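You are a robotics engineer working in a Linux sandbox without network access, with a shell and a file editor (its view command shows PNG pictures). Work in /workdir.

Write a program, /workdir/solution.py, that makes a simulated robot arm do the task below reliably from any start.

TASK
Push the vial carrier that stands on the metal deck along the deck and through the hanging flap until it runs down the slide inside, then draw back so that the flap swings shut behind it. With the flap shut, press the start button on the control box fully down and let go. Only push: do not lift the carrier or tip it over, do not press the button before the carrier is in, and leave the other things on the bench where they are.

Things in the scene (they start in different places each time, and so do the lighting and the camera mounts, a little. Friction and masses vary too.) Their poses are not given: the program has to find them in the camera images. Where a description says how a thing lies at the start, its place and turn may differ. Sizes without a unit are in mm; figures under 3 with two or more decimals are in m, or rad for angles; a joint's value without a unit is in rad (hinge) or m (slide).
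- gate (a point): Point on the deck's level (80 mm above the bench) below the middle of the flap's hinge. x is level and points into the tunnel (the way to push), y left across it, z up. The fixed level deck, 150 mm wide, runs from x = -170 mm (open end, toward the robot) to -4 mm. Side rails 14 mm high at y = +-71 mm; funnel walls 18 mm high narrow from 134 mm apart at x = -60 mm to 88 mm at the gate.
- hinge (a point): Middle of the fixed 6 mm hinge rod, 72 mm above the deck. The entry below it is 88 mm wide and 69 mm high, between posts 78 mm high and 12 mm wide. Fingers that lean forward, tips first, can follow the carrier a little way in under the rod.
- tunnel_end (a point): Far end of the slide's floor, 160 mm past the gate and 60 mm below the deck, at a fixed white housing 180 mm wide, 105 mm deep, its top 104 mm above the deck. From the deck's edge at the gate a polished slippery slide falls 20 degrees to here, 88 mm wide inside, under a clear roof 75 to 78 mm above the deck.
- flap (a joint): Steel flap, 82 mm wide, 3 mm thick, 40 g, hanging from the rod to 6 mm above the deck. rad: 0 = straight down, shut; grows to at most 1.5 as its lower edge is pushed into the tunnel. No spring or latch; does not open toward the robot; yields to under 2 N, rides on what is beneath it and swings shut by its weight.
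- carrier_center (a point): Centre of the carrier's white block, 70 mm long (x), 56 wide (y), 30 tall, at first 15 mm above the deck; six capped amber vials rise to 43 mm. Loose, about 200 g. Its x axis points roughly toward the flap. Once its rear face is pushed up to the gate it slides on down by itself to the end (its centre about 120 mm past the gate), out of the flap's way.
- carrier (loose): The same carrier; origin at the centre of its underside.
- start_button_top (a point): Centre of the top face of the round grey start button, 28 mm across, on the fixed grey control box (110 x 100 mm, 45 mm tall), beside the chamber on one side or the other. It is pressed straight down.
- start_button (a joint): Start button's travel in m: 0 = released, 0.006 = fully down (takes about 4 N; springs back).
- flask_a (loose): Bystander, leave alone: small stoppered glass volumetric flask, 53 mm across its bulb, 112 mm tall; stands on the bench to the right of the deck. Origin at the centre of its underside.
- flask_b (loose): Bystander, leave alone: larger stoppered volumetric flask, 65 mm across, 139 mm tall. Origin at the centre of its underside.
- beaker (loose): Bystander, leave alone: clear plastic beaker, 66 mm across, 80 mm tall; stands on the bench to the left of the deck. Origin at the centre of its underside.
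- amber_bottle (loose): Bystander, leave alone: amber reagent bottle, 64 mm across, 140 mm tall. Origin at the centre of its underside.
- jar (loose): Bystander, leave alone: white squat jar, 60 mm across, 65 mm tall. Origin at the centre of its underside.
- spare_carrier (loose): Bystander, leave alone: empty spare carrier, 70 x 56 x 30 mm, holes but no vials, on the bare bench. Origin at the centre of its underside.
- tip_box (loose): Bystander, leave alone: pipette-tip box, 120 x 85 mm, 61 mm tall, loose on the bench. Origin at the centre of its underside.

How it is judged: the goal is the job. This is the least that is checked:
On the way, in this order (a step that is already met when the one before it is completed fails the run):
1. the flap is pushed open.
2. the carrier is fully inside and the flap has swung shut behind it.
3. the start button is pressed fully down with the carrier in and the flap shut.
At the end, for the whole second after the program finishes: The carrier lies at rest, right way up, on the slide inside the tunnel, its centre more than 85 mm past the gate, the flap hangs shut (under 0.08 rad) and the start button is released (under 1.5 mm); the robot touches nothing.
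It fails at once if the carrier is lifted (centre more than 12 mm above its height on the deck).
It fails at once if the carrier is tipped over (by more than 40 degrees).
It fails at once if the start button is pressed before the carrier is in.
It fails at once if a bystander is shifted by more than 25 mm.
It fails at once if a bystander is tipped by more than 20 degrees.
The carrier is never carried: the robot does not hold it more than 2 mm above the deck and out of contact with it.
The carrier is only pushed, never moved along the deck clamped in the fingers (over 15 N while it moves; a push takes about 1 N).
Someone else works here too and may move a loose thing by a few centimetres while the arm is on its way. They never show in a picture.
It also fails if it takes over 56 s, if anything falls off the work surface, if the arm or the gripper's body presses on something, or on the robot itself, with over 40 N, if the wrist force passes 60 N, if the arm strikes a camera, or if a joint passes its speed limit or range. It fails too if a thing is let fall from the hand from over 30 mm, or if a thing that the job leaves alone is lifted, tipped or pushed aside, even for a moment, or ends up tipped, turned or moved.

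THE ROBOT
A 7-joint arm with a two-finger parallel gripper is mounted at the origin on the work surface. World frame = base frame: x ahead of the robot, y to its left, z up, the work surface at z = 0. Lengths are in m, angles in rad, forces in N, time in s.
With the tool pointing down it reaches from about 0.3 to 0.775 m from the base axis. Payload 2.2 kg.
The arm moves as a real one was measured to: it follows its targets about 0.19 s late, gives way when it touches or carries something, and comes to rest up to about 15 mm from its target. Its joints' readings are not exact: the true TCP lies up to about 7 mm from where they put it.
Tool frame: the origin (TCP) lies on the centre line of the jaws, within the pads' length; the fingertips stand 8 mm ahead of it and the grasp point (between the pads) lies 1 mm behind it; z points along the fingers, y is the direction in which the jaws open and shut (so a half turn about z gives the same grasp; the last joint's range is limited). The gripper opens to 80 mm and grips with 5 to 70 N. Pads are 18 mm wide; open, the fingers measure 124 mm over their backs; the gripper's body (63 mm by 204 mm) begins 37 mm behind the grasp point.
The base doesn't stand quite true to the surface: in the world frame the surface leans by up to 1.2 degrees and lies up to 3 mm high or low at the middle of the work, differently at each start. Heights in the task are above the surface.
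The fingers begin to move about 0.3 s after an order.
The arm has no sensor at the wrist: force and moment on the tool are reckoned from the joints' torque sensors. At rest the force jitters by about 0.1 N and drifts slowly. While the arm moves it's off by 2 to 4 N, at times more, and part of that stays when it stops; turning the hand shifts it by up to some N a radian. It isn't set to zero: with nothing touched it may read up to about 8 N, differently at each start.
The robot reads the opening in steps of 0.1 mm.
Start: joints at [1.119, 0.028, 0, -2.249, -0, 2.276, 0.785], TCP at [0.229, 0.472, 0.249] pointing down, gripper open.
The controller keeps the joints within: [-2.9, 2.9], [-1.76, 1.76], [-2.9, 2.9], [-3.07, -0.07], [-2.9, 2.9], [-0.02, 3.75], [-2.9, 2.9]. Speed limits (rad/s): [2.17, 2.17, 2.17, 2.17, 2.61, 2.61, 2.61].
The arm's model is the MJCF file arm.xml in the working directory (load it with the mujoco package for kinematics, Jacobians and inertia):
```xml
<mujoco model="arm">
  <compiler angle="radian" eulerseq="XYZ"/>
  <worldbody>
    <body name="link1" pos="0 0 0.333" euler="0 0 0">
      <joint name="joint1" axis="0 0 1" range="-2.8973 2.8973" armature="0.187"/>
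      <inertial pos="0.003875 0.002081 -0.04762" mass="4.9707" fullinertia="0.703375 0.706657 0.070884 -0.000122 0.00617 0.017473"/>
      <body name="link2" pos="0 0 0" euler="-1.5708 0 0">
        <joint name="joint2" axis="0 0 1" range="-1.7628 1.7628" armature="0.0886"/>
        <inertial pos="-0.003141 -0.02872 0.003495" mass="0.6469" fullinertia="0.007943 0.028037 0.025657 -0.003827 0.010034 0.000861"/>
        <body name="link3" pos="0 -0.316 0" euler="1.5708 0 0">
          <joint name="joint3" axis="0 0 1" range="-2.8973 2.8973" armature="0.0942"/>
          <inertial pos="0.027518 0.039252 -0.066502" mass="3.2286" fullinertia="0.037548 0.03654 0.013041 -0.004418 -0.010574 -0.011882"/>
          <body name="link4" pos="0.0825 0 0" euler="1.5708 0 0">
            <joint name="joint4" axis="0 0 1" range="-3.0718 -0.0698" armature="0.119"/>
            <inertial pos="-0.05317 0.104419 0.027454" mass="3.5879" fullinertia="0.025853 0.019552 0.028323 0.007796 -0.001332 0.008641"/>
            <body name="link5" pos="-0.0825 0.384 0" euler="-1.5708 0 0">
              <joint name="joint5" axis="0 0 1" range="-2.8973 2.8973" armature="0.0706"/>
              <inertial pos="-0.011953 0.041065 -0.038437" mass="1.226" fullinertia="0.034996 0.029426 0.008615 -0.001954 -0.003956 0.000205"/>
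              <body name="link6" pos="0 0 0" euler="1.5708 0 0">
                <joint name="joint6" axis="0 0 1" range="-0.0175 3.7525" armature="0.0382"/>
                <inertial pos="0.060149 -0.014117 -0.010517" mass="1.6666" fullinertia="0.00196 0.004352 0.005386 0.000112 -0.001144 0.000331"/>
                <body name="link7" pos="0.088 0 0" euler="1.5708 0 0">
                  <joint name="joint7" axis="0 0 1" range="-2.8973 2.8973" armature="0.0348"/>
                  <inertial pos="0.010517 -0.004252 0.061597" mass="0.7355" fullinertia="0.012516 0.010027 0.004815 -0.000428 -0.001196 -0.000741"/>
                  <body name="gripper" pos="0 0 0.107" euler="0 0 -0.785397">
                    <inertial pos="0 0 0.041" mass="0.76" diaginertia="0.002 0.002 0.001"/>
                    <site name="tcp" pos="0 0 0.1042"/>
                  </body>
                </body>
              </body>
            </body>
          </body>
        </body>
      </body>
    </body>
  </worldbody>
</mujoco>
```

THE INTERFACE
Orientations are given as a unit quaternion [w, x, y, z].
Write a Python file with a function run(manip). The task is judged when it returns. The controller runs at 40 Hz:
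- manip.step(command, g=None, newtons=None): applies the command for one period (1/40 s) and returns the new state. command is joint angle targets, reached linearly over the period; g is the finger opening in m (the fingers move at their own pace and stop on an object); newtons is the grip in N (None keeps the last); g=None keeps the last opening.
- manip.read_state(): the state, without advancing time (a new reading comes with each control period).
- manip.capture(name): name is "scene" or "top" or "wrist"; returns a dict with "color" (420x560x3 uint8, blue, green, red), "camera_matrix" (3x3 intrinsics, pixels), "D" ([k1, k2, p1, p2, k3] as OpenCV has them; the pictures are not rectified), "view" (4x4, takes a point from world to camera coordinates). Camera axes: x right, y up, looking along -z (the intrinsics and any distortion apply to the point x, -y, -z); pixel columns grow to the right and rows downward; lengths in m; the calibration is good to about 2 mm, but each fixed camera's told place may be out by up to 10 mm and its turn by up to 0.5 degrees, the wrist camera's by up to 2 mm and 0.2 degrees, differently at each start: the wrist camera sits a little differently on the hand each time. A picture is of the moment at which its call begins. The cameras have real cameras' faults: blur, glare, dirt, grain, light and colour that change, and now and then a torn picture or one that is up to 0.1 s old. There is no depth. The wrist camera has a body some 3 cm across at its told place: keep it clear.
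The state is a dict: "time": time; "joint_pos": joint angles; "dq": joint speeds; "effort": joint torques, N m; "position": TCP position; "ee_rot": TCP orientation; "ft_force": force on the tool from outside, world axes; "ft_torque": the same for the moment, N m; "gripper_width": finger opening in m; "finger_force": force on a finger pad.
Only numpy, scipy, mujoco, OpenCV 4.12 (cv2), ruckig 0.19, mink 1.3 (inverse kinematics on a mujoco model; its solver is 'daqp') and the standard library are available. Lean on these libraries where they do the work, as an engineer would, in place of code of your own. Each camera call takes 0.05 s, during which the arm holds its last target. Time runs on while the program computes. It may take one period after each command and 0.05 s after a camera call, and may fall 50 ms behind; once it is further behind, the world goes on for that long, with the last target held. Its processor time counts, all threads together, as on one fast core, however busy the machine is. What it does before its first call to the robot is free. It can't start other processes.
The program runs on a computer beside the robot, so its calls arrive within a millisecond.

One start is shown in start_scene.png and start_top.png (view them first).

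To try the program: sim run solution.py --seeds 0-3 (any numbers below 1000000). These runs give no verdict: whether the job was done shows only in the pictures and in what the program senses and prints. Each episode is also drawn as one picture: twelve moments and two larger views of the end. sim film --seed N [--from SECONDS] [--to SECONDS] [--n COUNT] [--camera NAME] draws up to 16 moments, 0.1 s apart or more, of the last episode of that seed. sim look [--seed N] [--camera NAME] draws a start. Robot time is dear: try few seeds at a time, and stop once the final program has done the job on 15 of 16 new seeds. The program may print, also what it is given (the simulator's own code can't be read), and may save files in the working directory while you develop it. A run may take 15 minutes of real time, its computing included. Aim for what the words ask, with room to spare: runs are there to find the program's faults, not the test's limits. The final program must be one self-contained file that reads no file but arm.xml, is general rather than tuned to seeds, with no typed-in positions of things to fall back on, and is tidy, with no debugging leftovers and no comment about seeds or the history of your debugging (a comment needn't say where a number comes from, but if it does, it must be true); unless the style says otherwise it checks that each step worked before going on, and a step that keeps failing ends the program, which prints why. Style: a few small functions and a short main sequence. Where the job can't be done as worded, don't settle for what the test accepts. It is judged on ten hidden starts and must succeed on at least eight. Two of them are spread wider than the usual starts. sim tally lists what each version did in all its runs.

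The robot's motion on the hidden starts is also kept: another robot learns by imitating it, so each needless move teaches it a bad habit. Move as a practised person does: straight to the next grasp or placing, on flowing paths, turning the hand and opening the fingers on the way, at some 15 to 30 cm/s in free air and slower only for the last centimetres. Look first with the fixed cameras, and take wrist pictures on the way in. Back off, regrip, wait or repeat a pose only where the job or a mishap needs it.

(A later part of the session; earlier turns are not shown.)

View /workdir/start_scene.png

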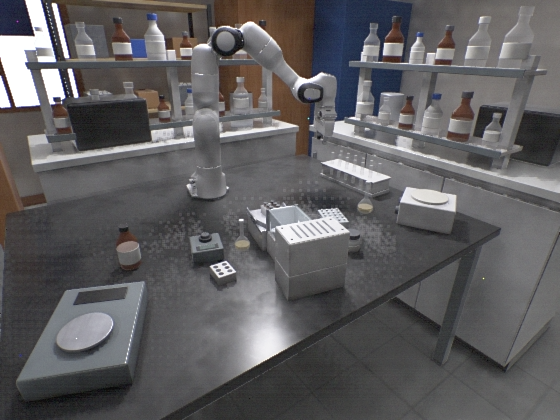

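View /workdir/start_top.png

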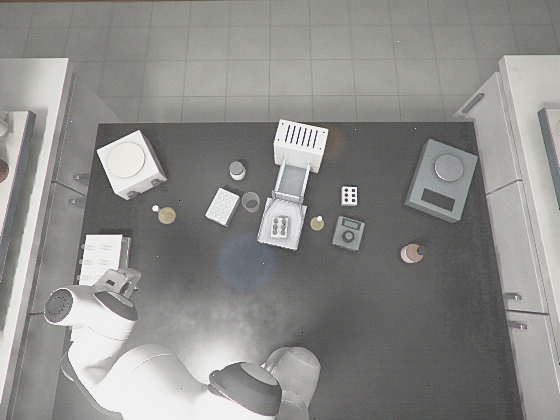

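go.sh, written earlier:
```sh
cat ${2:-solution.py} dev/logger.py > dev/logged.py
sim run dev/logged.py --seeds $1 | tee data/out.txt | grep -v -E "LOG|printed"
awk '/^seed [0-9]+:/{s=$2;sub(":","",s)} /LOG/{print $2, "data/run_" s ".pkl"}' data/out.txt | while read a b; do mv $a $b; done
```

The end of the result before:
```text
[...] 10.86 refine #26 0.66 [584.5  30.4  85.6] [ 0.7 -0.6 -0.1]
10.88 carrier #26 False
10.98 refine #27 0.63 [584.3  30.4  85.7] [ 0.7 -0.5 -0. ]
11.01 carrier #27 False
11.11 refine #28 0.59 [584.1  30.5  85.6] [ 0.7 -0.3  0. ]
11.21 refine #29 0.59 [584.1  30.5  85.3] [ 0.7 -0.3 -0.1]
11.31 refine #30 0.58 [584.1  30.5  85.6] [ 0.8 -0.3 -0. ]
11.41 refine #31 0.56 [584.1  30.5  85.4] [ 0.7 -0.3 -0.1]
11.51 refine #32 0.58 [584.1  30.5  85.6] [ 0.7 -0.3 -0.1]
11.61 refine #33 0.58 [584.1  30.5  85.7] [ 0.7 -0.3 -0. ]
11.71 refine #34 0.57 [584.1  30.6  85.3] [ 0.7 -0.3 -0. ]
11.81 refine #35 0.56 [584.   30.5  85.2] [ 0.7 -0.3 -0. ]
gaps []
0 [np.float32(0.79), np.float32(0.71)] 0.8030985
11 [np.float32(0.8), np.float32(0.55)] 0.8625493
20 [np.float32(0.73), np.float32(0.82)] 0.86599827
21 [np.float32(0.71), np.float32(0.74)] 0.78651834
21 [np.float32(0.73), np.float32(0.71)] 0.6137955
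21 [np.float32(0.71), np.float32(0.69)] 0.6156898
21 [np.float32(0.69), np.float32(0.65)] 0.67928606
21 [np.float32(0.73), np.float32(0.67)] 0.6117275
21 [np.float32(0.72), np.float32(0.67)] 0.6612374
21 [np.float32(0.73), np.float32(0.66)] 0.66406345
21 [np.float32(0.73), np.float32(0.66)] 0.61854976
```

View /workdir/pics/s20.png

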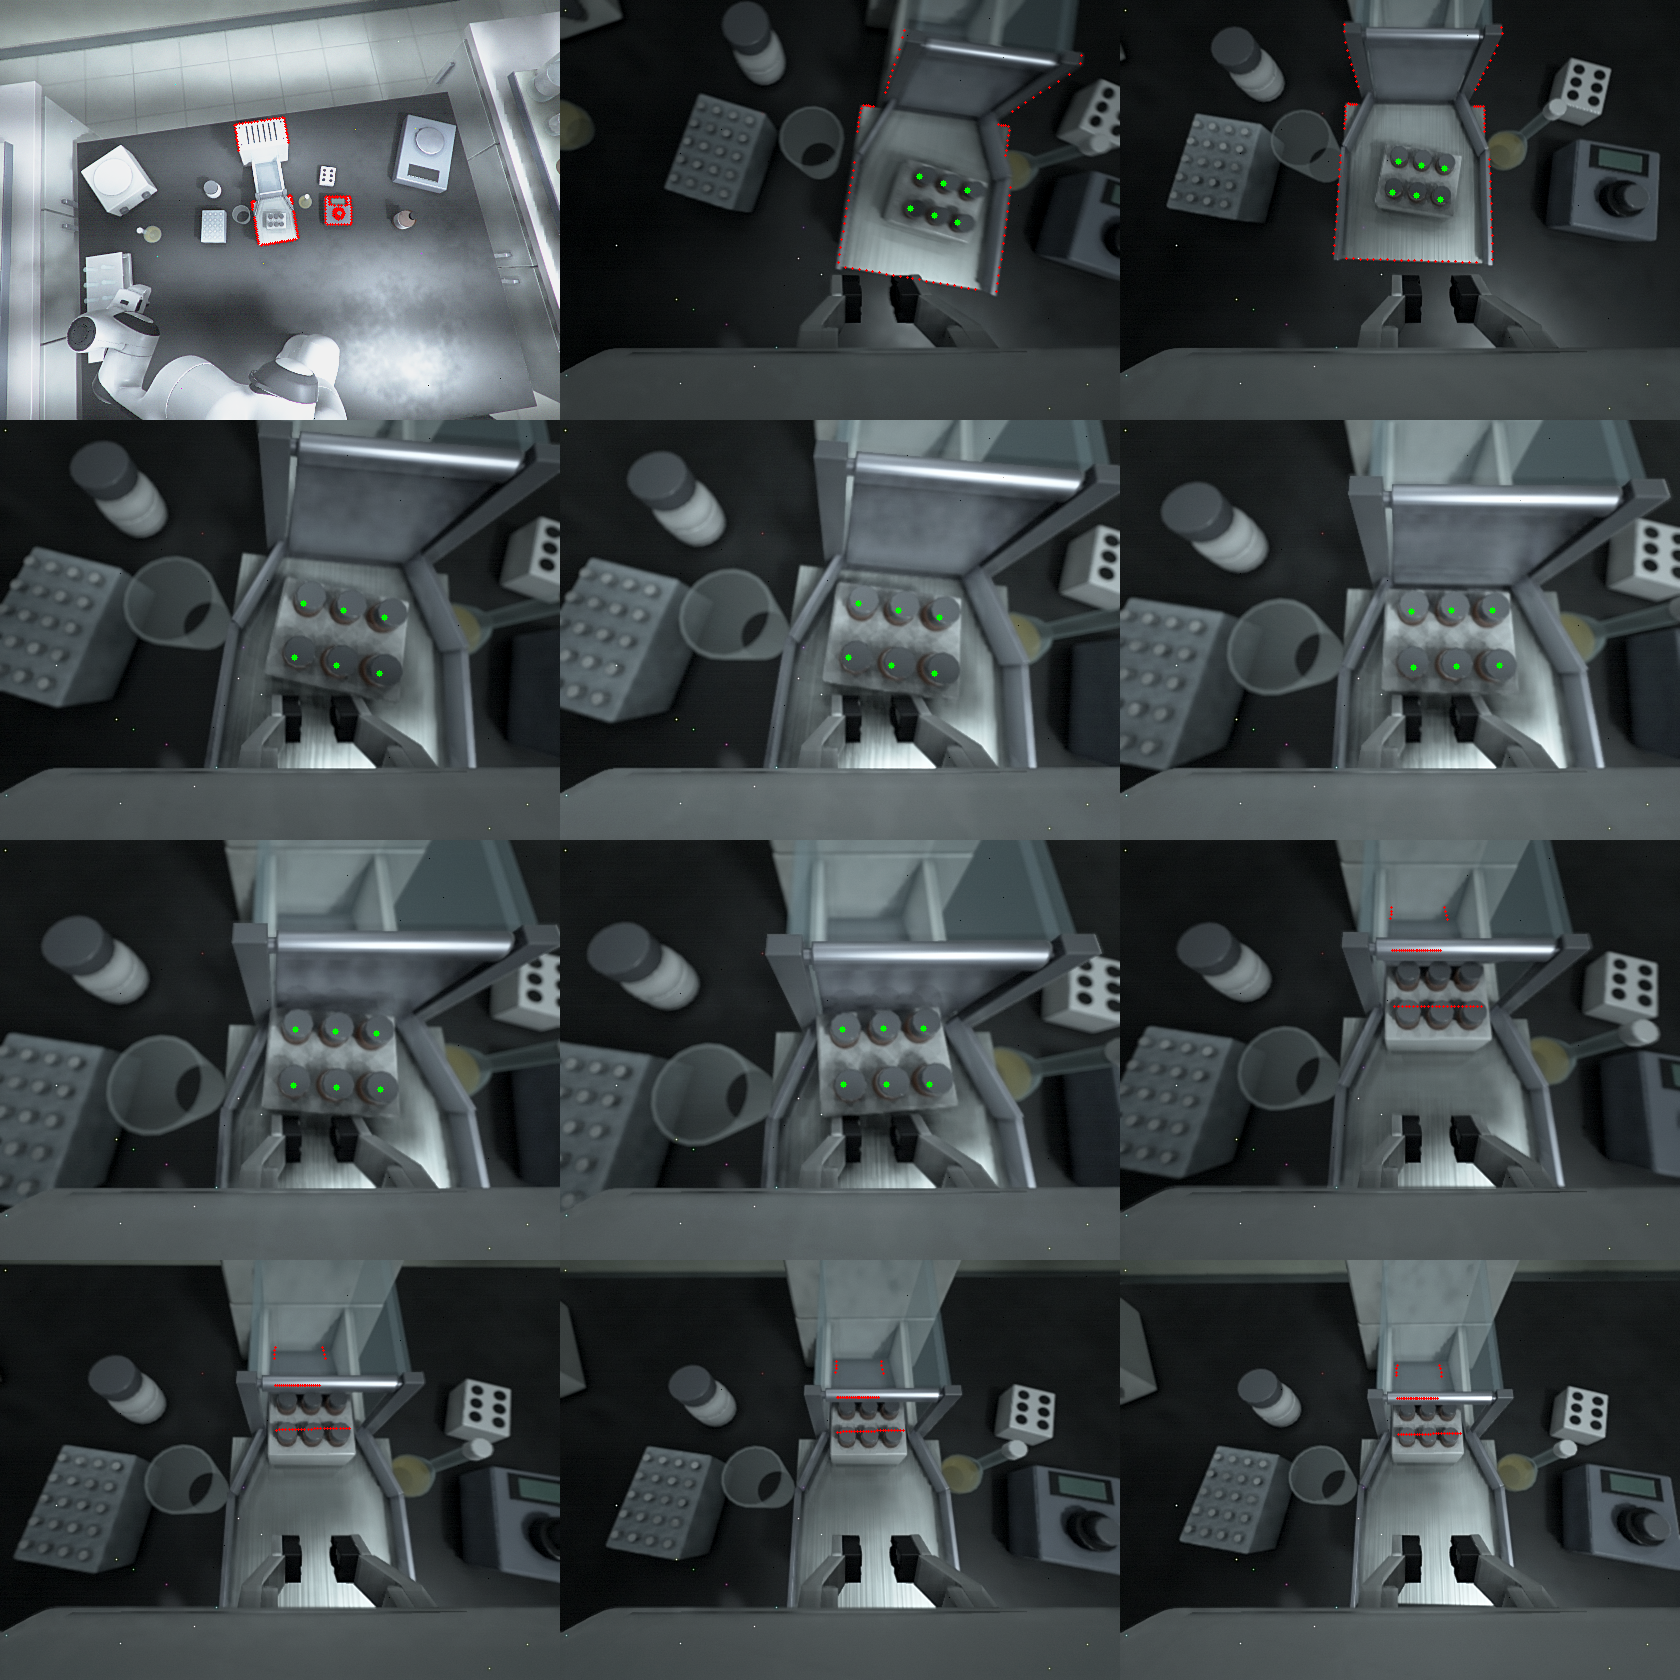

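```bash
cd /workdir; python - <<'E'
from dev.ed import Ed
e=Ed('solution.py')
e.span("def carrier_from_behind(","def flap_is_shut",'''def carrier_is_inside(shot, gate):
    """Whether the carrier's rear shows at the foot of the slide, looking over the hinge rod."""
    foot = gate @ SLIDE @ pose(x=0.102)
    return search(shot, CARRIER_REAR, foot, (0.016, 0.016), range(-20, 21, 5), 0.002)[0] > 0.4


''')
e.rep("CAP_CENTRES =","CARRIER_REAR = line((0, 26, 0), (0, -26, 0), 24)\nCAP_CENTRES =")
e.rep("grid((70 + margin, 42 + margin), 0.001) + (-0.09,","grid((80 + margin, 42 + margin), 0.001) + (-0.082,")
e.rep("    return np.sum(abs(fit.fun[:-6]) < 1.5) / len(edges), guess","    in_view = np.all((pixels[:, 0] > 0) & (pixels[:, 0] < WRIST_VIEW), axis=1).sum()\n    share = np.sum(abs(fit.fun[:-6]) < 1.5) / max(in_view, 0.6 * len(edges))\n    return share, guess")
e.rep("(share of its edges that fit, pose)","(share of the edges in view that fit, pose)")
e.rep("Fit a model's whole pose to the picture:","Fit a model's pose to a wrist picture:")
e.rep("\nDECK_HEIGHT,","WRIST_VIEW = (560, 350)  # Columns and rows of the wrist picture that the hand leaves free.\n\nDECK_HEIGHT,")
e.rep('''where it was left."""
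    for _ in range(2 * TRIES):''','''where it was left."""
    for _ in range(TRIES):''')
e.span("def draw_back(","def pressing_yaw(",'''def draw_back(arm, gate):
    """Start out of the entry, backward and then upward."""
    way_out = np.array([(-0.025, 0, 0.006), (-0.05, 0, 0.035), (-0.06, 0, 0.08)])
    arm.move([arm.shifted(arm.goal, shift) for shift in way_out @ gate[:3, :3].T], FREE_SPEED)
    arm.follow(overlap=0.35)


def is_loaded(arm, gate):
    """Whether the wrist camera shows the flap shut, the carrier behind it and the deck empty."""
    for _ in range(2 * TRIES):
        shot = arm.capture("wrist")
        loaded = (flap_is_shut(shot, gate) and carrier_is_inside(shot, gate)
                  and carrier_on_deck(shot, gate) is None)
        arm.tick()
        if loaded:
            return True
        for _ in range(3):
            arm.tick()
    return False


def load_carrier(arm, gate):
    left_at = None
    for _ in range(TRIES):
        gate, path = get_behind_carrier(arm, gate, left_at)
        x, y, _ = push(arm, gate, path)
        draw_back(arm, gate)
        if x > PUSH_END - 0.03 and is_loaded(arm, gate):
            return
        left_at = pose(min(x + 0.03, 0.01), y) if x > -0.06 else None
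    raise StepFailed("the carrier is not seen down the slide with the flap shut")


''')
E
cat > dev/fit2.py <<'E'
import sys;sys.path.insert(0,'dev')
from fit import *
from multiprocessing import Pool
def one(name):
    L=pickle.load(open(f'data/keep_{name}.pkl','rb'))['steps'];L=[l for l in L if l[1]['time']<9.6]
    t=np.array([l[1]['time'] for l in L]);qc=np.array([l[0] for l in L]);q=np.array([l[1]['joint_pos'] for l in L]);X=np.array([l[1]['position'] for l in L])
    tt=np.c_[t-.025+1e-6,t].ravel();qq=np.stack([np.vstack([qc[:1],qc[:-1]]),qc],1).reshape(-1,7)
    m=mujoco.MjModel.from_xml_path('arm.xml');m.opt.gravity[:]=0;m.opt.timestep=.0025
    def sim(lp):
        p=np.exp(lp)*P0;setup(m,p);d=mujoco.MjData(m);d.qpos[:]=q[0];mujoco.mj_forward(m,d)
        ts=np.arange(0,t[-1]+.003,.0025);C=np.stack([np.interp(ts-p[6],tt,qq[:,j]) for j in range(7)],1);o=[]
        for c in C:
            o.append(np.r_[d.qpos,3*d.site_xpos[0]]);d.qfrc_applied[:]=torque(m,d,c,p);mujoco.mj_step(m,d)
        return (np.array(o)[np.round(t/.0025).astype(int)]-np.c_[q,3*X]).ravel()
    s=least_squares(lambda x:np.r_[sim(x-1),.02*(x-1)],np.ones(14),diff_step=.03,max_nfev=20)
    return np.exp(s.x-1)*P0,s.fun[:-14].reshape(-1,10).std(0),sim(np.zeros(14)).reshape(-1,10).std(0)
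P0=np.load('data/p.npy')
with Pool(4) as p: R=p.map(one,[0,11,20,21])
for r in R: print(*r,sep='\n')
np.save('data/p2.npy',np.median([r[0] for r in R],0))
E
OPENBLAS_NUM_THREADS=1 python dev/fit2.py
```

```text
[426.447   9.218  37.06    1.184   1.428   1.466   0.075   1.192   0.657   1.038   0.715   1.283   1.108   0.39 ]
[0.002 0.004 0.    0.003 0.003 0.003 0.003 0.003 0.003 0.004]
[0.002 0.004 0.    0.005 0.002 0.006 0.012 0.004 0.005 0.005]
[457.803  16.521  37.289   2.116   1.317   1.295   0.08    1.143   1.147   1.331   0.714   1.158   0.87    0.486]
[0.002 0.004 0.001 0.003 0.002 0.004 0.002 0.002 0.003 0.004]
[0.003 0.005 0.001 0.004 0.003 0.005 0.013 0.004 0.005 0.005]
[286.534   4.876  31.882   0.776   1.038   1.219   0.053   0.86    0.546   1.671   0.43    0.923   0.806   0.276]
[0.002 0.004 0.    0.002 0.002 0.004 0.002 0.005 0.003 0.004]
[0.003 0.005 0.    0.003 0.003 0.008 0.012 0.004 0.005 0.005]
[279.431   6.793  10.004   1.369   2.375   2.302   0.087   1.696   1.139   1.74    0.555   1.901   1.667   0.721]
[0.002 0.004 0.    0.003 0.003 0.004 0.004 0.004 0.002 0.004]
[0.002 0.005 0.001 0.003 0.002 0.007 0.013 0.004 0.004 0.005]
```

```bash
cd /workdir; python - <<'E'
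from dev.ed import Ed
e=Ed('solution.py')
e.span("JOINT_STIFFNESS =","\n# The \"nose\"",'''JOINT_STIFFNESS = np.diag([56.0, 42, 70, 35, 49, 35, 14])
TOOL_STIFFNESS = np.diag([370.0] * 3 + [8.0] * 3)
JOINT_FRICTION = np.array([1.1, 0.8, 1.2, 0.65, 1.15, 0.95, 0.4])
''')
e.rep("JOINT_SPEED = 1.3\n","");e.rep("        lengths = np.max","        joint_speed = 0.55 + 2.7 * speed\n        lengths = np.max");e.rep("speed / JOINT_SPEED","speed / joint_speed")
f=Ed('dev/fake.py');f.rep("data/p.npy","data/p2.npy");f.rep("uniform(-.135,-.07)","uniform(-.135,-.075)")
E
python dev/fake.py 0 300 | grep -E "False|n=[2-4] |hit=[1-9]|z=(1[0-4]|[0-9]) |reach|dq=(1.[6-9]|2)"
```

```text
Stopped: the point [ 0.475 -0.177  0.103] is out of reach.
Stopped: the point [0.502 0.187 0.098] is out of reach.
Stopped: the point [ 0.463 -0.226  0.1  ] is out of reach.
38 g(0.57,-0.07,8) c(-79,-18,24)       ok=True n=1 T=12.4 hit=0 skew=4 y=-10 z=14 Fp=1.8 F=18 lift=0.1 dq=1.29 lean=39 q6=3.66
56 g(0.60,-0.14,18) c(-102,-11,40)     ok=False n=0 T=3.4 hit=0 skew=40 y=-11 z=0 Fp=0.0 F=0 lift=-0.0 dq=0.82 lean=24 q6=3.57
118 g(0.63,0.12,-8) c(-103,-19,-51)    ok=False n=4 T=16.7 hit=0 skew=39 y=-19 z=21 Fp=1.9 F=21 lift=0.1 dq=1.13 lean=33 q6=3.66
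122 g(0.62,-0.09,-5) c(-86,0,-52)      ok=True n=1 T=11.9 hit=0 skew=-1 y=4 z=14 Fp=1.3 F=14 lift=0.0 dq=1.27 lean=42 q6=3.66
133 g(0.64,0.00,-5) c(-99,-10,14)      ok=True n=1 T=11.8 hit=0 skew=1 y=-1 z=14 Fp=3.0 F=18 lift=0.1 dq=1.28 lean=43 q6=3.66
141 g(0.61,0.14,-19) c(-103,4,-57)     ok=False n=1 T=3.1 hit=0 skew=33 y=4 z=0 Fp=0.0 F=0 lift=-0.0 dq=1.19 lean=37 q6=3.65
215 g(0.63,-0.13,19) c(-104,-17,63)    ok=False n=0 T=3.5 hit=0 skew=-27 y=-17 z=0 Fp=0.0 F=0 lift=-0.0 dq=0.75 lean=26 q6=3.58
237 g(0.57,-0.12,-11) c(-86,-17,52)    ok=False n=4 T=17.8 hit=0 skew=-38 y=-17 z=18 Fp=14.4 F=30 lift=0.0 dq=1.10 lean=34 q6=3.66
262 g(0.62,0.03,15) c(-82,-18,53)      ok=True n=4 T=24.6 hit=0 skew=14 y=-13 z=19 Fp=28.3 F=28 lift=0.1 dq=1.29 lean=42 q6=3.66
293 g(0.60,0.10,-8) c(-80,16,-47)      ok=True n=4 T=24.2 hit=0 skew=-12 y=12 z=16 Fp=4.7 F=37 lift=0.1 dq=1.27 lean=41 q6=3.66
295 g(0.53,-0.12,17) c(-123,-7,73)     ok=True n=1 T=13.5 hit=0 skew=-0 y=-1 z=14 Fp=2.3 F=15 lift=0.1 dq=1.31 lean=37 q6=3.66
```

```bash
cd /workdir; cat > dev/ik.py <<'E'
import sys;sys.path.insert(0,'.')
from solution import *
np.set_printoptions(precision=2,suppress=True)
class M:
    def read_state(s): return dict(joint_pos=np.zeros(7))
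a=Arm(M())
for r in(.34,.42,.52,.62,.70):
  for k in(0,.4,.7,.9,1.1,1.3):
    try:
        q=a.leaning((r,0,.1),k);a.nose(q);R=a.config.data.site('nose').xmat.reshape(3,3);e=Rotation.from_matrix(R@np.diag([1,-1,-1])).as_euler('ZXY')
        print(r,k,q,np.degrees(e-[k,0,0]).round(1))
    except StepFailed as x: print(r,k,x)
E
sed -i 's/pose(\*point, yaw, -0.6, np.pi), \[1.0, 0, 1.0\]/pose(*point, yaw, -0.6, np.pi), [1.0, 0.1, 1.0]/; s/\[0, 0, 2, 0, 0.1, 0.5, 0\]/[0, 0, 2, 0, 0.15, 0.5, 0]/; s/-2.7, -askew, WRIST_BEND, np.pi \/ 4/-2.7, twist, WRIST_BEND, np.pi \/ 4/; s/^        askew = yaw - bearing$/&\n        twist = -1.3 * np.tanh(1.5 * askew)/' solution.py; python dev/ik.py;python dev/fake.py 0 300 | grep -E "False|n=[2-4] |hit=[1-9]|z=(1[0-4]|[0-9]) |reach|dq=(1.[6-9]|2)"
```

```text
0.34 0 [-0.   -0.13  0.   -3.    0.    2.97  0.79] [ 0.   0.  -5.4]
0.34 0.4 [-0.47  0.1  -0.   -3.   -1.08  3.56  0.98] [  1.4   2.9 -24.8]
0.34 0.7 [-0.56  0.19  0.   -2.95 -1.22  3.65  0.75] [ -0.5  -0.9 -29.3]
0.34 0.9 [-0.6   0.24  0.   -2.83 -1.55  3.65  0.86] [ -1.1  -1.9 -29.6]
0.34 1.1 [-0.57  0.27  0.   -2.69 -1.86  3.65  1.03] [ -1.7  -3.1 -27.8]
0.34 1.3 [-0.5   0.29 -0.   -2.57 -2.14  3.65  1.2 ] [ -2.   -4.3 -24. ]
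0.42 0 [-0.    0.2  -0.   -2.94  0.    3.65  0.79] [  0.    0.  -29.5]
0.42 0.4 [-0.32  0.25  0.   -2.86 -0.75  3.65  0.83] [ -0.1  -0.2 -30.8]
0.42 0.7 [-0.45  0.32  0.   -2.7  -1.3   3.65  0.97] [ -0.8  -1.3 -31.8]
0.42 0.9 [-0.47  0.36  0.   -2.56 -1.65  3.65  1.14] [ -1.7  -2.7 -30.7]
0.42 1.1 [-0.44  0.38  0.   -2.42 -1.97  3.65  1.32] [ -2.5  -4.7 -27.3]
0.42 1.3 [-0.37  0.39  0.   -2.32 -2.24  3.65  1.46] [ -2.9  -6.8 -22.3]
0.52 0 [-0.    0.37 -0.   -2.66  0.    3.65  0.79] [  0.    0.  -35.1]
0.52 0.4 [-0.27  0.42  0.   -2.56 -0.82  3.65  0.97] [ -0.4  -0.5 -36.1]
0.52 0.7 [-0.37  0.49  0.   -2.35 -1.43  3.65  1.24] [ -1.6  -2.2 -35.4]
0.52 0.9 [-0.37  0.53  0.   -2.2  -1.79  3.65  1.44] [ -3.1  -4.8 -32.5]
0.52 1.1 [-0.34  0.54  0.   -2.08 -2.07  3.65  1.59] [ -4.5  -8.3 -27.9]
0.52 1.3 the point [0.52 0.   0.1 ] is out of reach
0.62 0 [-0.    0.56 -0.   -2.36  0.    3.65  0.79] [  0.    0.  -41.5]
0.62 0.4 [-0.24  0.62  0.   -2.22 -0.91  3.65  1.12] [ -0.8  -0.8 -42.1]
0.62 0.7 [-0.32  0.69  0.   -1.97 -1.57  3.65  1.51] [ -3.2  -3.8 -39.6]
0.62 0.9 the point [0.62 0.   0.1 ] is out of reach
0.62 1.1 the point [0.62 0.   0.1 ] is out of reach
0.62 1.3 the point [0.62 0.   0.1 ] is out of reach
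0.7 0 [ 0.    0.73 -0.   -2.09  0.    3.64  0.79] [  0.    0.  -47.5]
0.7 0.4 [-0.23  0.8   0.   -1.9  -0.99  3.65  1.27] [ -1.2  -1.1 -47.7]
0.7 0.7 [-0.28  0.86  0.01 -1.65 -1.61  3.65  1.64] [ -5.7  -5.7 -44.4]
0.7 0.9 the point [0.7 0.  0.1] is out of reach
0.7 1.1 the point [0.7 0.  0.1] is out of reach
0.7 1.3 the point [0.7 0.  0.1] is out of reach
Stopped: the point [ 0.546 -0.185  0.103] is out of reach.
38 g(0.57,-0.07,8) c(-79,-18,24)       ok=True n=1 T=12.3 hit=0 skew=4 y=-10 z=14 Fp=1.7 F=18 lift=0.1 dq=1.29 lean=39 q6=3.66
107 g(0.59,-0.01,0) c(-106,-17,42)     ok=True n=1 T=12.6 hit=2 skew=1 y=-5 z=20 Fp=5.3 F=14 lift=0.1 dq=1.29 lean=40 q6=3.66
118 g(0.63,0.12,-8) c(-103,-19,-51)    ok=False n=4 T=16.9 hit=0 skew=39 y=-19 z=21 Fp=1.9 F=23 lift=0.0 dq=1.14 lean=33 q6=3.66
122 g(0.62,-0.09,-5) c(-86,0,-52)      ok=True n=1 T=11.9 hit=0 skew=-1 y=4 z=14 Fp=1.3 F=14 lift=0.0 dq=1.27 lean=41 q6=3.66
133 g(0.64,0.00,-5) c(-99,-10,14)      ok=True n=1 T=11.8 hit=0 skew=1 y=0 z=14 Fp=3.1 F=18 lift=0.1 dq=1.28 lean=42 q6=3.66
141 g(0.61,0.14,-19) c(-103,4,-57)     ok=True n=1 T=11.7 hit=0 skew=-1 y=5 z=14 Fp=1.8 F=18 lift=0.0 dq=1.30 lean=42 q6=3.66
168 g(0.55,-0.13,12) c(-99,-6,55)      ok=True n=1 T=12.8 hit=0 skew=4 y=-3 z=14 Fp=1.3 F=18 lift=0.1 dq=1.34 lean=39 q6=3.66
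215 g(0.63,-0.13,19) c(-104,-17,63)    ok=False n=1 T=4.8 hit=0 skew=-27 y=-17 z=0 Fp=0.0 F=0 lift=-0.0 dq=0.96 lean=26 q6=3.65
237 g(0.57,-0.12,-11) c(-86,-17,52)    ok=False n=4 T=18.0 hit=0 skew=-38 y=-17 z=18 Fp=14.5 F=32 lift=0.0 dq=1.12 lean=34 q6=3.66
248 g(0.59,0.06,-17) c(-89,-7,48)      ok=True n=3 T=19.3 hit=0 skew=10 y=-12 z=17 Fp=20.0 F=20 lift=0.1 dq=1.34 lean=41 q6=3.66
262 g(0.62,0.03,15) c(-82,-18,53)      ok=False n=4 T=17.8 hit=0 skew=-37 y=-18 z=19 Fp=25.5 F=27 lift=0.1 dq=1.13 lean=37 q6=3.66
293 g(0.60,0.10,-8) c(-80,16,-47)      ok=False n=4 T=17.2 hit=0 skew=43 y=16 z=17 Fp=1.7 F=37 lift=0.1 dq=1.06 lean=36 q6=3.66
```

```bash
cd /workdir; sed -i 's/"daqp", 1e-3,/"daqp", 0.08,/; s/\[0, 0, 2, 0, 0.15, 0.5, 0\]/[0, 0, 2, 0, 0.12, 0.5, 0]/; s/-1.3 \* np.tanh(1.5 \* askew)/-1.8 * np.tanh(1.2 * askew)/' solution.py; python dev/ik.py | tail -18;python dev/fake.py 0 300 | grep -E "False|n=[2-4] |hit=[1-9]|z=(1[0-3]|[0-9]) |reach|dq=(1.[6-9]|2)"
cat > dev/summ.py <<'E'
import sys;sys.path[:0]=['.','dev']
from ds import *
T=[]
for seed in sys.argv[1:]:
    L=pickle.load(open(f'data/run_{seed}.pkl','rb'));S=[s for c,s in L['steps']];t=np.array([s['time'] for s in S]);D=load(f'data/run_{seed}.pkl')
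    R=Rotation.from_quat([np.roll(s['ee_rot'],-1) for s in S]);N=np.array([s['position'] for s in S])+R.apply(NOSE);F=np.array([s['ft_force'] for s in S]);Q=np.array([s['joint_pos'] for s in S])
    o=[f'{seed}: g({D["gate"][0,3]:.2f},{D["gate"][1,3]:.2f},{np.degrees(yaw_of(D["gate"])):.0f})']
    for n,t0,t1,a,r in L['ev']:
        if n=='search' and (L['shots'][a[0]]['n']=='top' or len(a[1])==24): o.append(f's{r[0]:.2f}')
        if n=='refine': o.append(f'r{r[0]:.2f}/{r[1][2,3]*1e3:.0f}');B=r[1]
        if n=='carrier_on_deck': o.append('c-' if r is None else f'c({r[0,3]*1e3:.0f},{r[1,3]*1e3:.0f},{np.degrees(yaw_of(r)):.0f})')
        k=(t>=t0)&(t<=t1)
        if n=='push':
            P=apply(np.linalg.inv(a[0]),N[k]);z=P[np.argmax(P[:,2]<.026):,2]*1e3;o.append(f'PUSH[x{r[0]*1e3:.0f} z{z.min():.0f}-{z.max():.0f} F{np.linalg.norm(F[k]-F[k][0],axis=1).max():.0f}]')
        if n=='press_button':
            P=apply(np.linalg.inv(B),(N-R.apply([.009,0,0]))[k])*1e3-[0,0,22];o.append(f'BTN[{r} {P[P[:,2].argmin()].round()}]')
    o.append(f'q4 {Q[:,3].min():.2f} q6 {Q[:,5].max():.2f} gaps {[round(b,3) for b in np.diff(t).tolist() if b>.026 and abs(b-.075)>.001]}');print(*o)
    dk=[d for d in D['deck'] if d[2] is not None]
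    for sh in [x[0] for x in (dk[-2:]+D['inside'][-1:]+D['box'][-1:]+dk*4)[:4]]:
        im=cv2.resize(nrm(sh['color'][:350,90:490]),(200,175),interpolation=cv2.INTER_AREA);cv2.putText(im,seed,(2,14),0,.5,(0,0,255));T.append(im)
mont(T,8,'m0')
E
bash dev/go.sh 1-7 | grep -v drawn; python dev/summ.py 1 2 3 4 5 6 7
```

View /workdir/pics/m0.png

```text
0.52 0 [-0.    0.37 -0.   -2.66  0.    3.65  0.79] [  0.    0.  -35.1]
0.52 0.4 [-0.28  0.43  0.   -2.55 -0.84  3.65  0.98] [ -0.2  -0.3 -36.1]
0.52 0.7 [-0.38  0.5   0.   -2.31 -1.53  3.65  1.33] [ -1.   -1.4 -35. ]
0.52 0.9 [-0.36  0.53  0.   -2.14 -1.94  3.65  1.61] [ -2.4  -3.9 -30.7]
0.52 1.1 [-0.3   0.54  0.   -2.03 -2.24  3.65  1.77] [ -3.7  -7.7 -25.3]
0.52 1.3 [-0.24  0.55  0.   -1.95 -2.49  3.65  1.87] [ -3.9 -11.2 -18.7]
0.62 0 [-0.    0.56 -0.   -2.36  0.    3.65  0.79] [  0.    0.  -41.5]
0.62 0.4 [-0.25  0.62  0.   -2.21 -0.94  3.65  1.15] [ -0.5  -0.5 -42.1]
0.62 0.7 [-0.31  0.7   0.   -1.92 -1.69  3.65  1.63] [ -2.5  -3.2 -38.5]
0.62 0.9 [-0.29  0.72  0.01 -1.79 -2.    3.65  1.8 ] [ -5.3  -7.7 -34.2]
0.62 1.1 [-0.26  0.72  0.01 -1.7  -2.23  3.65  1.88] [ -7.3 -12.9 -29.2]
0.62 1.3 [-0.21  0.73  0.01 -1.62 -2.47  3.65  1.94] [ -7.3 -17.8 -21.8]
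0.7 0 [ 0.    0.73 -0.   -2.09  0.    3.64  0.79] [  0.    0.  -47.4]
0.7 0.4 [-0.23  0.8   0.   -1.89 -1.04  3.65  1.3 ] [ -0.8  -0.8 -47.6]
0.7 0.7 [-0.28  0.87  0.01 -1.58 -1.76  3.65  1.81] [ -5.   -5.3 -43. ]
0.7 0.9 [-0.26  0.89  0.01 -1.48 -1.98  3.65  1.89] [ -9.  -10.9 -39.5]
0.7 1.1 [-0.24  0.9   0.01 -1.41 -2.17  3.65  1.91] [-11.9 -17.  -34.8]
0.7 1.3 [-0.2   0.9   0.01 -1.33 -2.4   3.65  1.96] [-11.9 -23.3 -27. ]
118 g(0.63,0.12,-8) c(-103,-19,-51)    ok=True n=3 T=20.9 hit=0 skew=15 y=-20 z=21 Fp=6.1 F=23 lift=0.1 dq=1.28 lean=44 q6=3.66
237 g(0.57,-0.12,-11) c(-86,-17,52)    ok=False n=4 T=18.0 hit=0 skew=-38 y=-17 z=18 Fp=16.3 F=29 lift=0.0 dq=1.13 lean=34 q6=3.66
248 g(0.59,0.06,-17) c(-89,-7,48)      ok=True n=3 T=19.7 hit=0 skew=10 y=-12 z=17 Fp=2.2 F=22 lift=0.1 dq=1.35 lean=41 q6=3.66
262 g(0.62,0.03,15) c(-82,-18,53)      ok=False n=4 T=18.1 hit=0 skew=-37 y=-18 z=19 Fp=19.4 F=33 lift=0.0 dq=1.19 lean=37 q6=3.66
293 g(0.60,0.10,-8) c(-80,16,-47)      ok=False n=4 T=17.7 hit=0 skew=43 y=16 z=16 Fp=7.1 F=35 lift=0.1 dq=1.14 lean=35 q6=3.66
seed 1: ran (13.32 s, 0.27 s of it while the program computed)
  peaks (forces smoothed over 0.04 s; joint_speed as a share of its limit): {'wrist_N': 11.56, 'joint_speed': 0.48}
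seed 2: ran (14.09 s, 0.22 s of it while the program computed)
  peaks (forces smoothed over 0.04 s; joint_speed as a share of its limit): {'wrist_N': 13.37, 'joint_speed': 0.51}
seed 3: ran (13.14 s, 0.19 s of it while the program computed)
  peaks (forces smoothed over 0.04 s; joint_speed as a share of its limit): {'wrist_N': 13.2, 'joint_speed': 0.45}
seed 4: ran (16.22 s, 0.25 s of it while the program computed)
  peaks (forces smoothed over 0.04 s; joint_speed as a share of its limit): {'wrist_N': 14.31, 'joint_speed': 0.49}
    Stopped: the start button does not go fully down.
seed 5: ran (13.07 s, 0.2 s of it while the program computed)
  peaks (forces smoothed over 0.04 s; joint_speed as a share of its limit): {'wrist_N': 13.57, 'joint_speed': 0.44}
seed 6: ran (12.73 s, 0.21 s of it while the program computed)
  peaks (forces smoothed over 0.04 s; joint_speed as a share of its limit): {'wrist_N': 12.96, 'joint_speed': 0.47}
seed 7: ran (13.73 s, 0.16 s of it while the program computed)
  peaks (forces smoothed over 0.04 s; joint_speed as a share of its limit): {'wrist_N': 11.13, 'joint_speed': 0.48}
7 run
1: g(0.59,0.04,13) s0.89 s0.75 r0.54/85 r0.54/80 r0.84/83 c(-107,2,-2) r0.96/84 c(-108,0,-2) c(-81,1,0) PUSH[x0 z19-25 F4] s0.84 s0.87 c- r0.91/44 r0.88/46 BTN[True [ 0. -0. -3.]] q4 -2.96 q6 3.66 gaps []
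2: g(0.54,-0.13,-13) s0.91 s0.81 r0.61/82 c(-96,7,-8) r0.91/82 c(-96,9,-12) c(-63,1,-6) PUSH[x1 z18-25 F6] s0.73 s0.82 c- r0.92/38 r0.90/39 BTN[True [ 1. -1. -3.]] q4 -3.02 q6 3.66 gaps []
3: g(0.57,0.01,3) s0.91 s0.83 r0.78/84 c(-112,1,-8) r0.91/84 c(-114,-1,-8) c(-83,0,0) PUSH[x1 z19-25 F6] s0.81 s0.83 c- r0.91/41 r0.84/43 BTN[True [ 1.  1. -4.]] q4 -3.02 q6 3.68 gaps []
4: g(0.59,-0.08,-13) s0.91 s0.79 r0.87/88 c(-97,2,-8) r1.00/87 c(-100,-3,-8) c(-77,1,0) PUSH[x1 z19-26 F5] s0.93 s0.71 c- r0.81/46 r0.88/46 BTN[False [1. 1. 1.]] r0.77/47 r0.90/46 BTN[False [-1.  1.  2.]] q4 -2.96 q6 3.66 gaps []
5: g(0.55,-0.06,-7) s0.91 s0.79 r0.60/82 r0.82/82 c(-98,2,12) r0.99/82 c(-99,2,12) c(-70,4,0) PUSH[x0 z19-26 F4] s0.88 s0.88 c- r0.81/41 r0.90/45 BTN[True [ 2. -1. -0.]] q4 -3.02 q6 3.67 gaps []
6: g(0.55,0.04,-3) s0.93 s0.80 r0.71/91 c(-82,16,-4) r0.94/89 c(-86,6,-4) c(-57,2,0) PUSH[x1 z20-26 F5] s0.91 s0.59 c- r0.86/48 r0.84/49 BTN[True [ 2. -1. -3.]] q4 -3.01 q6 3.66 gaps []
7: g(0.58,0.09,-9) s0.83 s0.77 r0.69/85 c(-101,13,-74) r0.88/89 c(-102,1,-76) r0.83/89 c(-101,0,-74) c(-73,3,-90) PUSH[x1 z20-26 F6] s0.86 s0.76 c- r0.93/52 r0.90/54 BTN[True [ 1.  0. -4.]] q4 -2.89 q6 3.66 gaps []
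```

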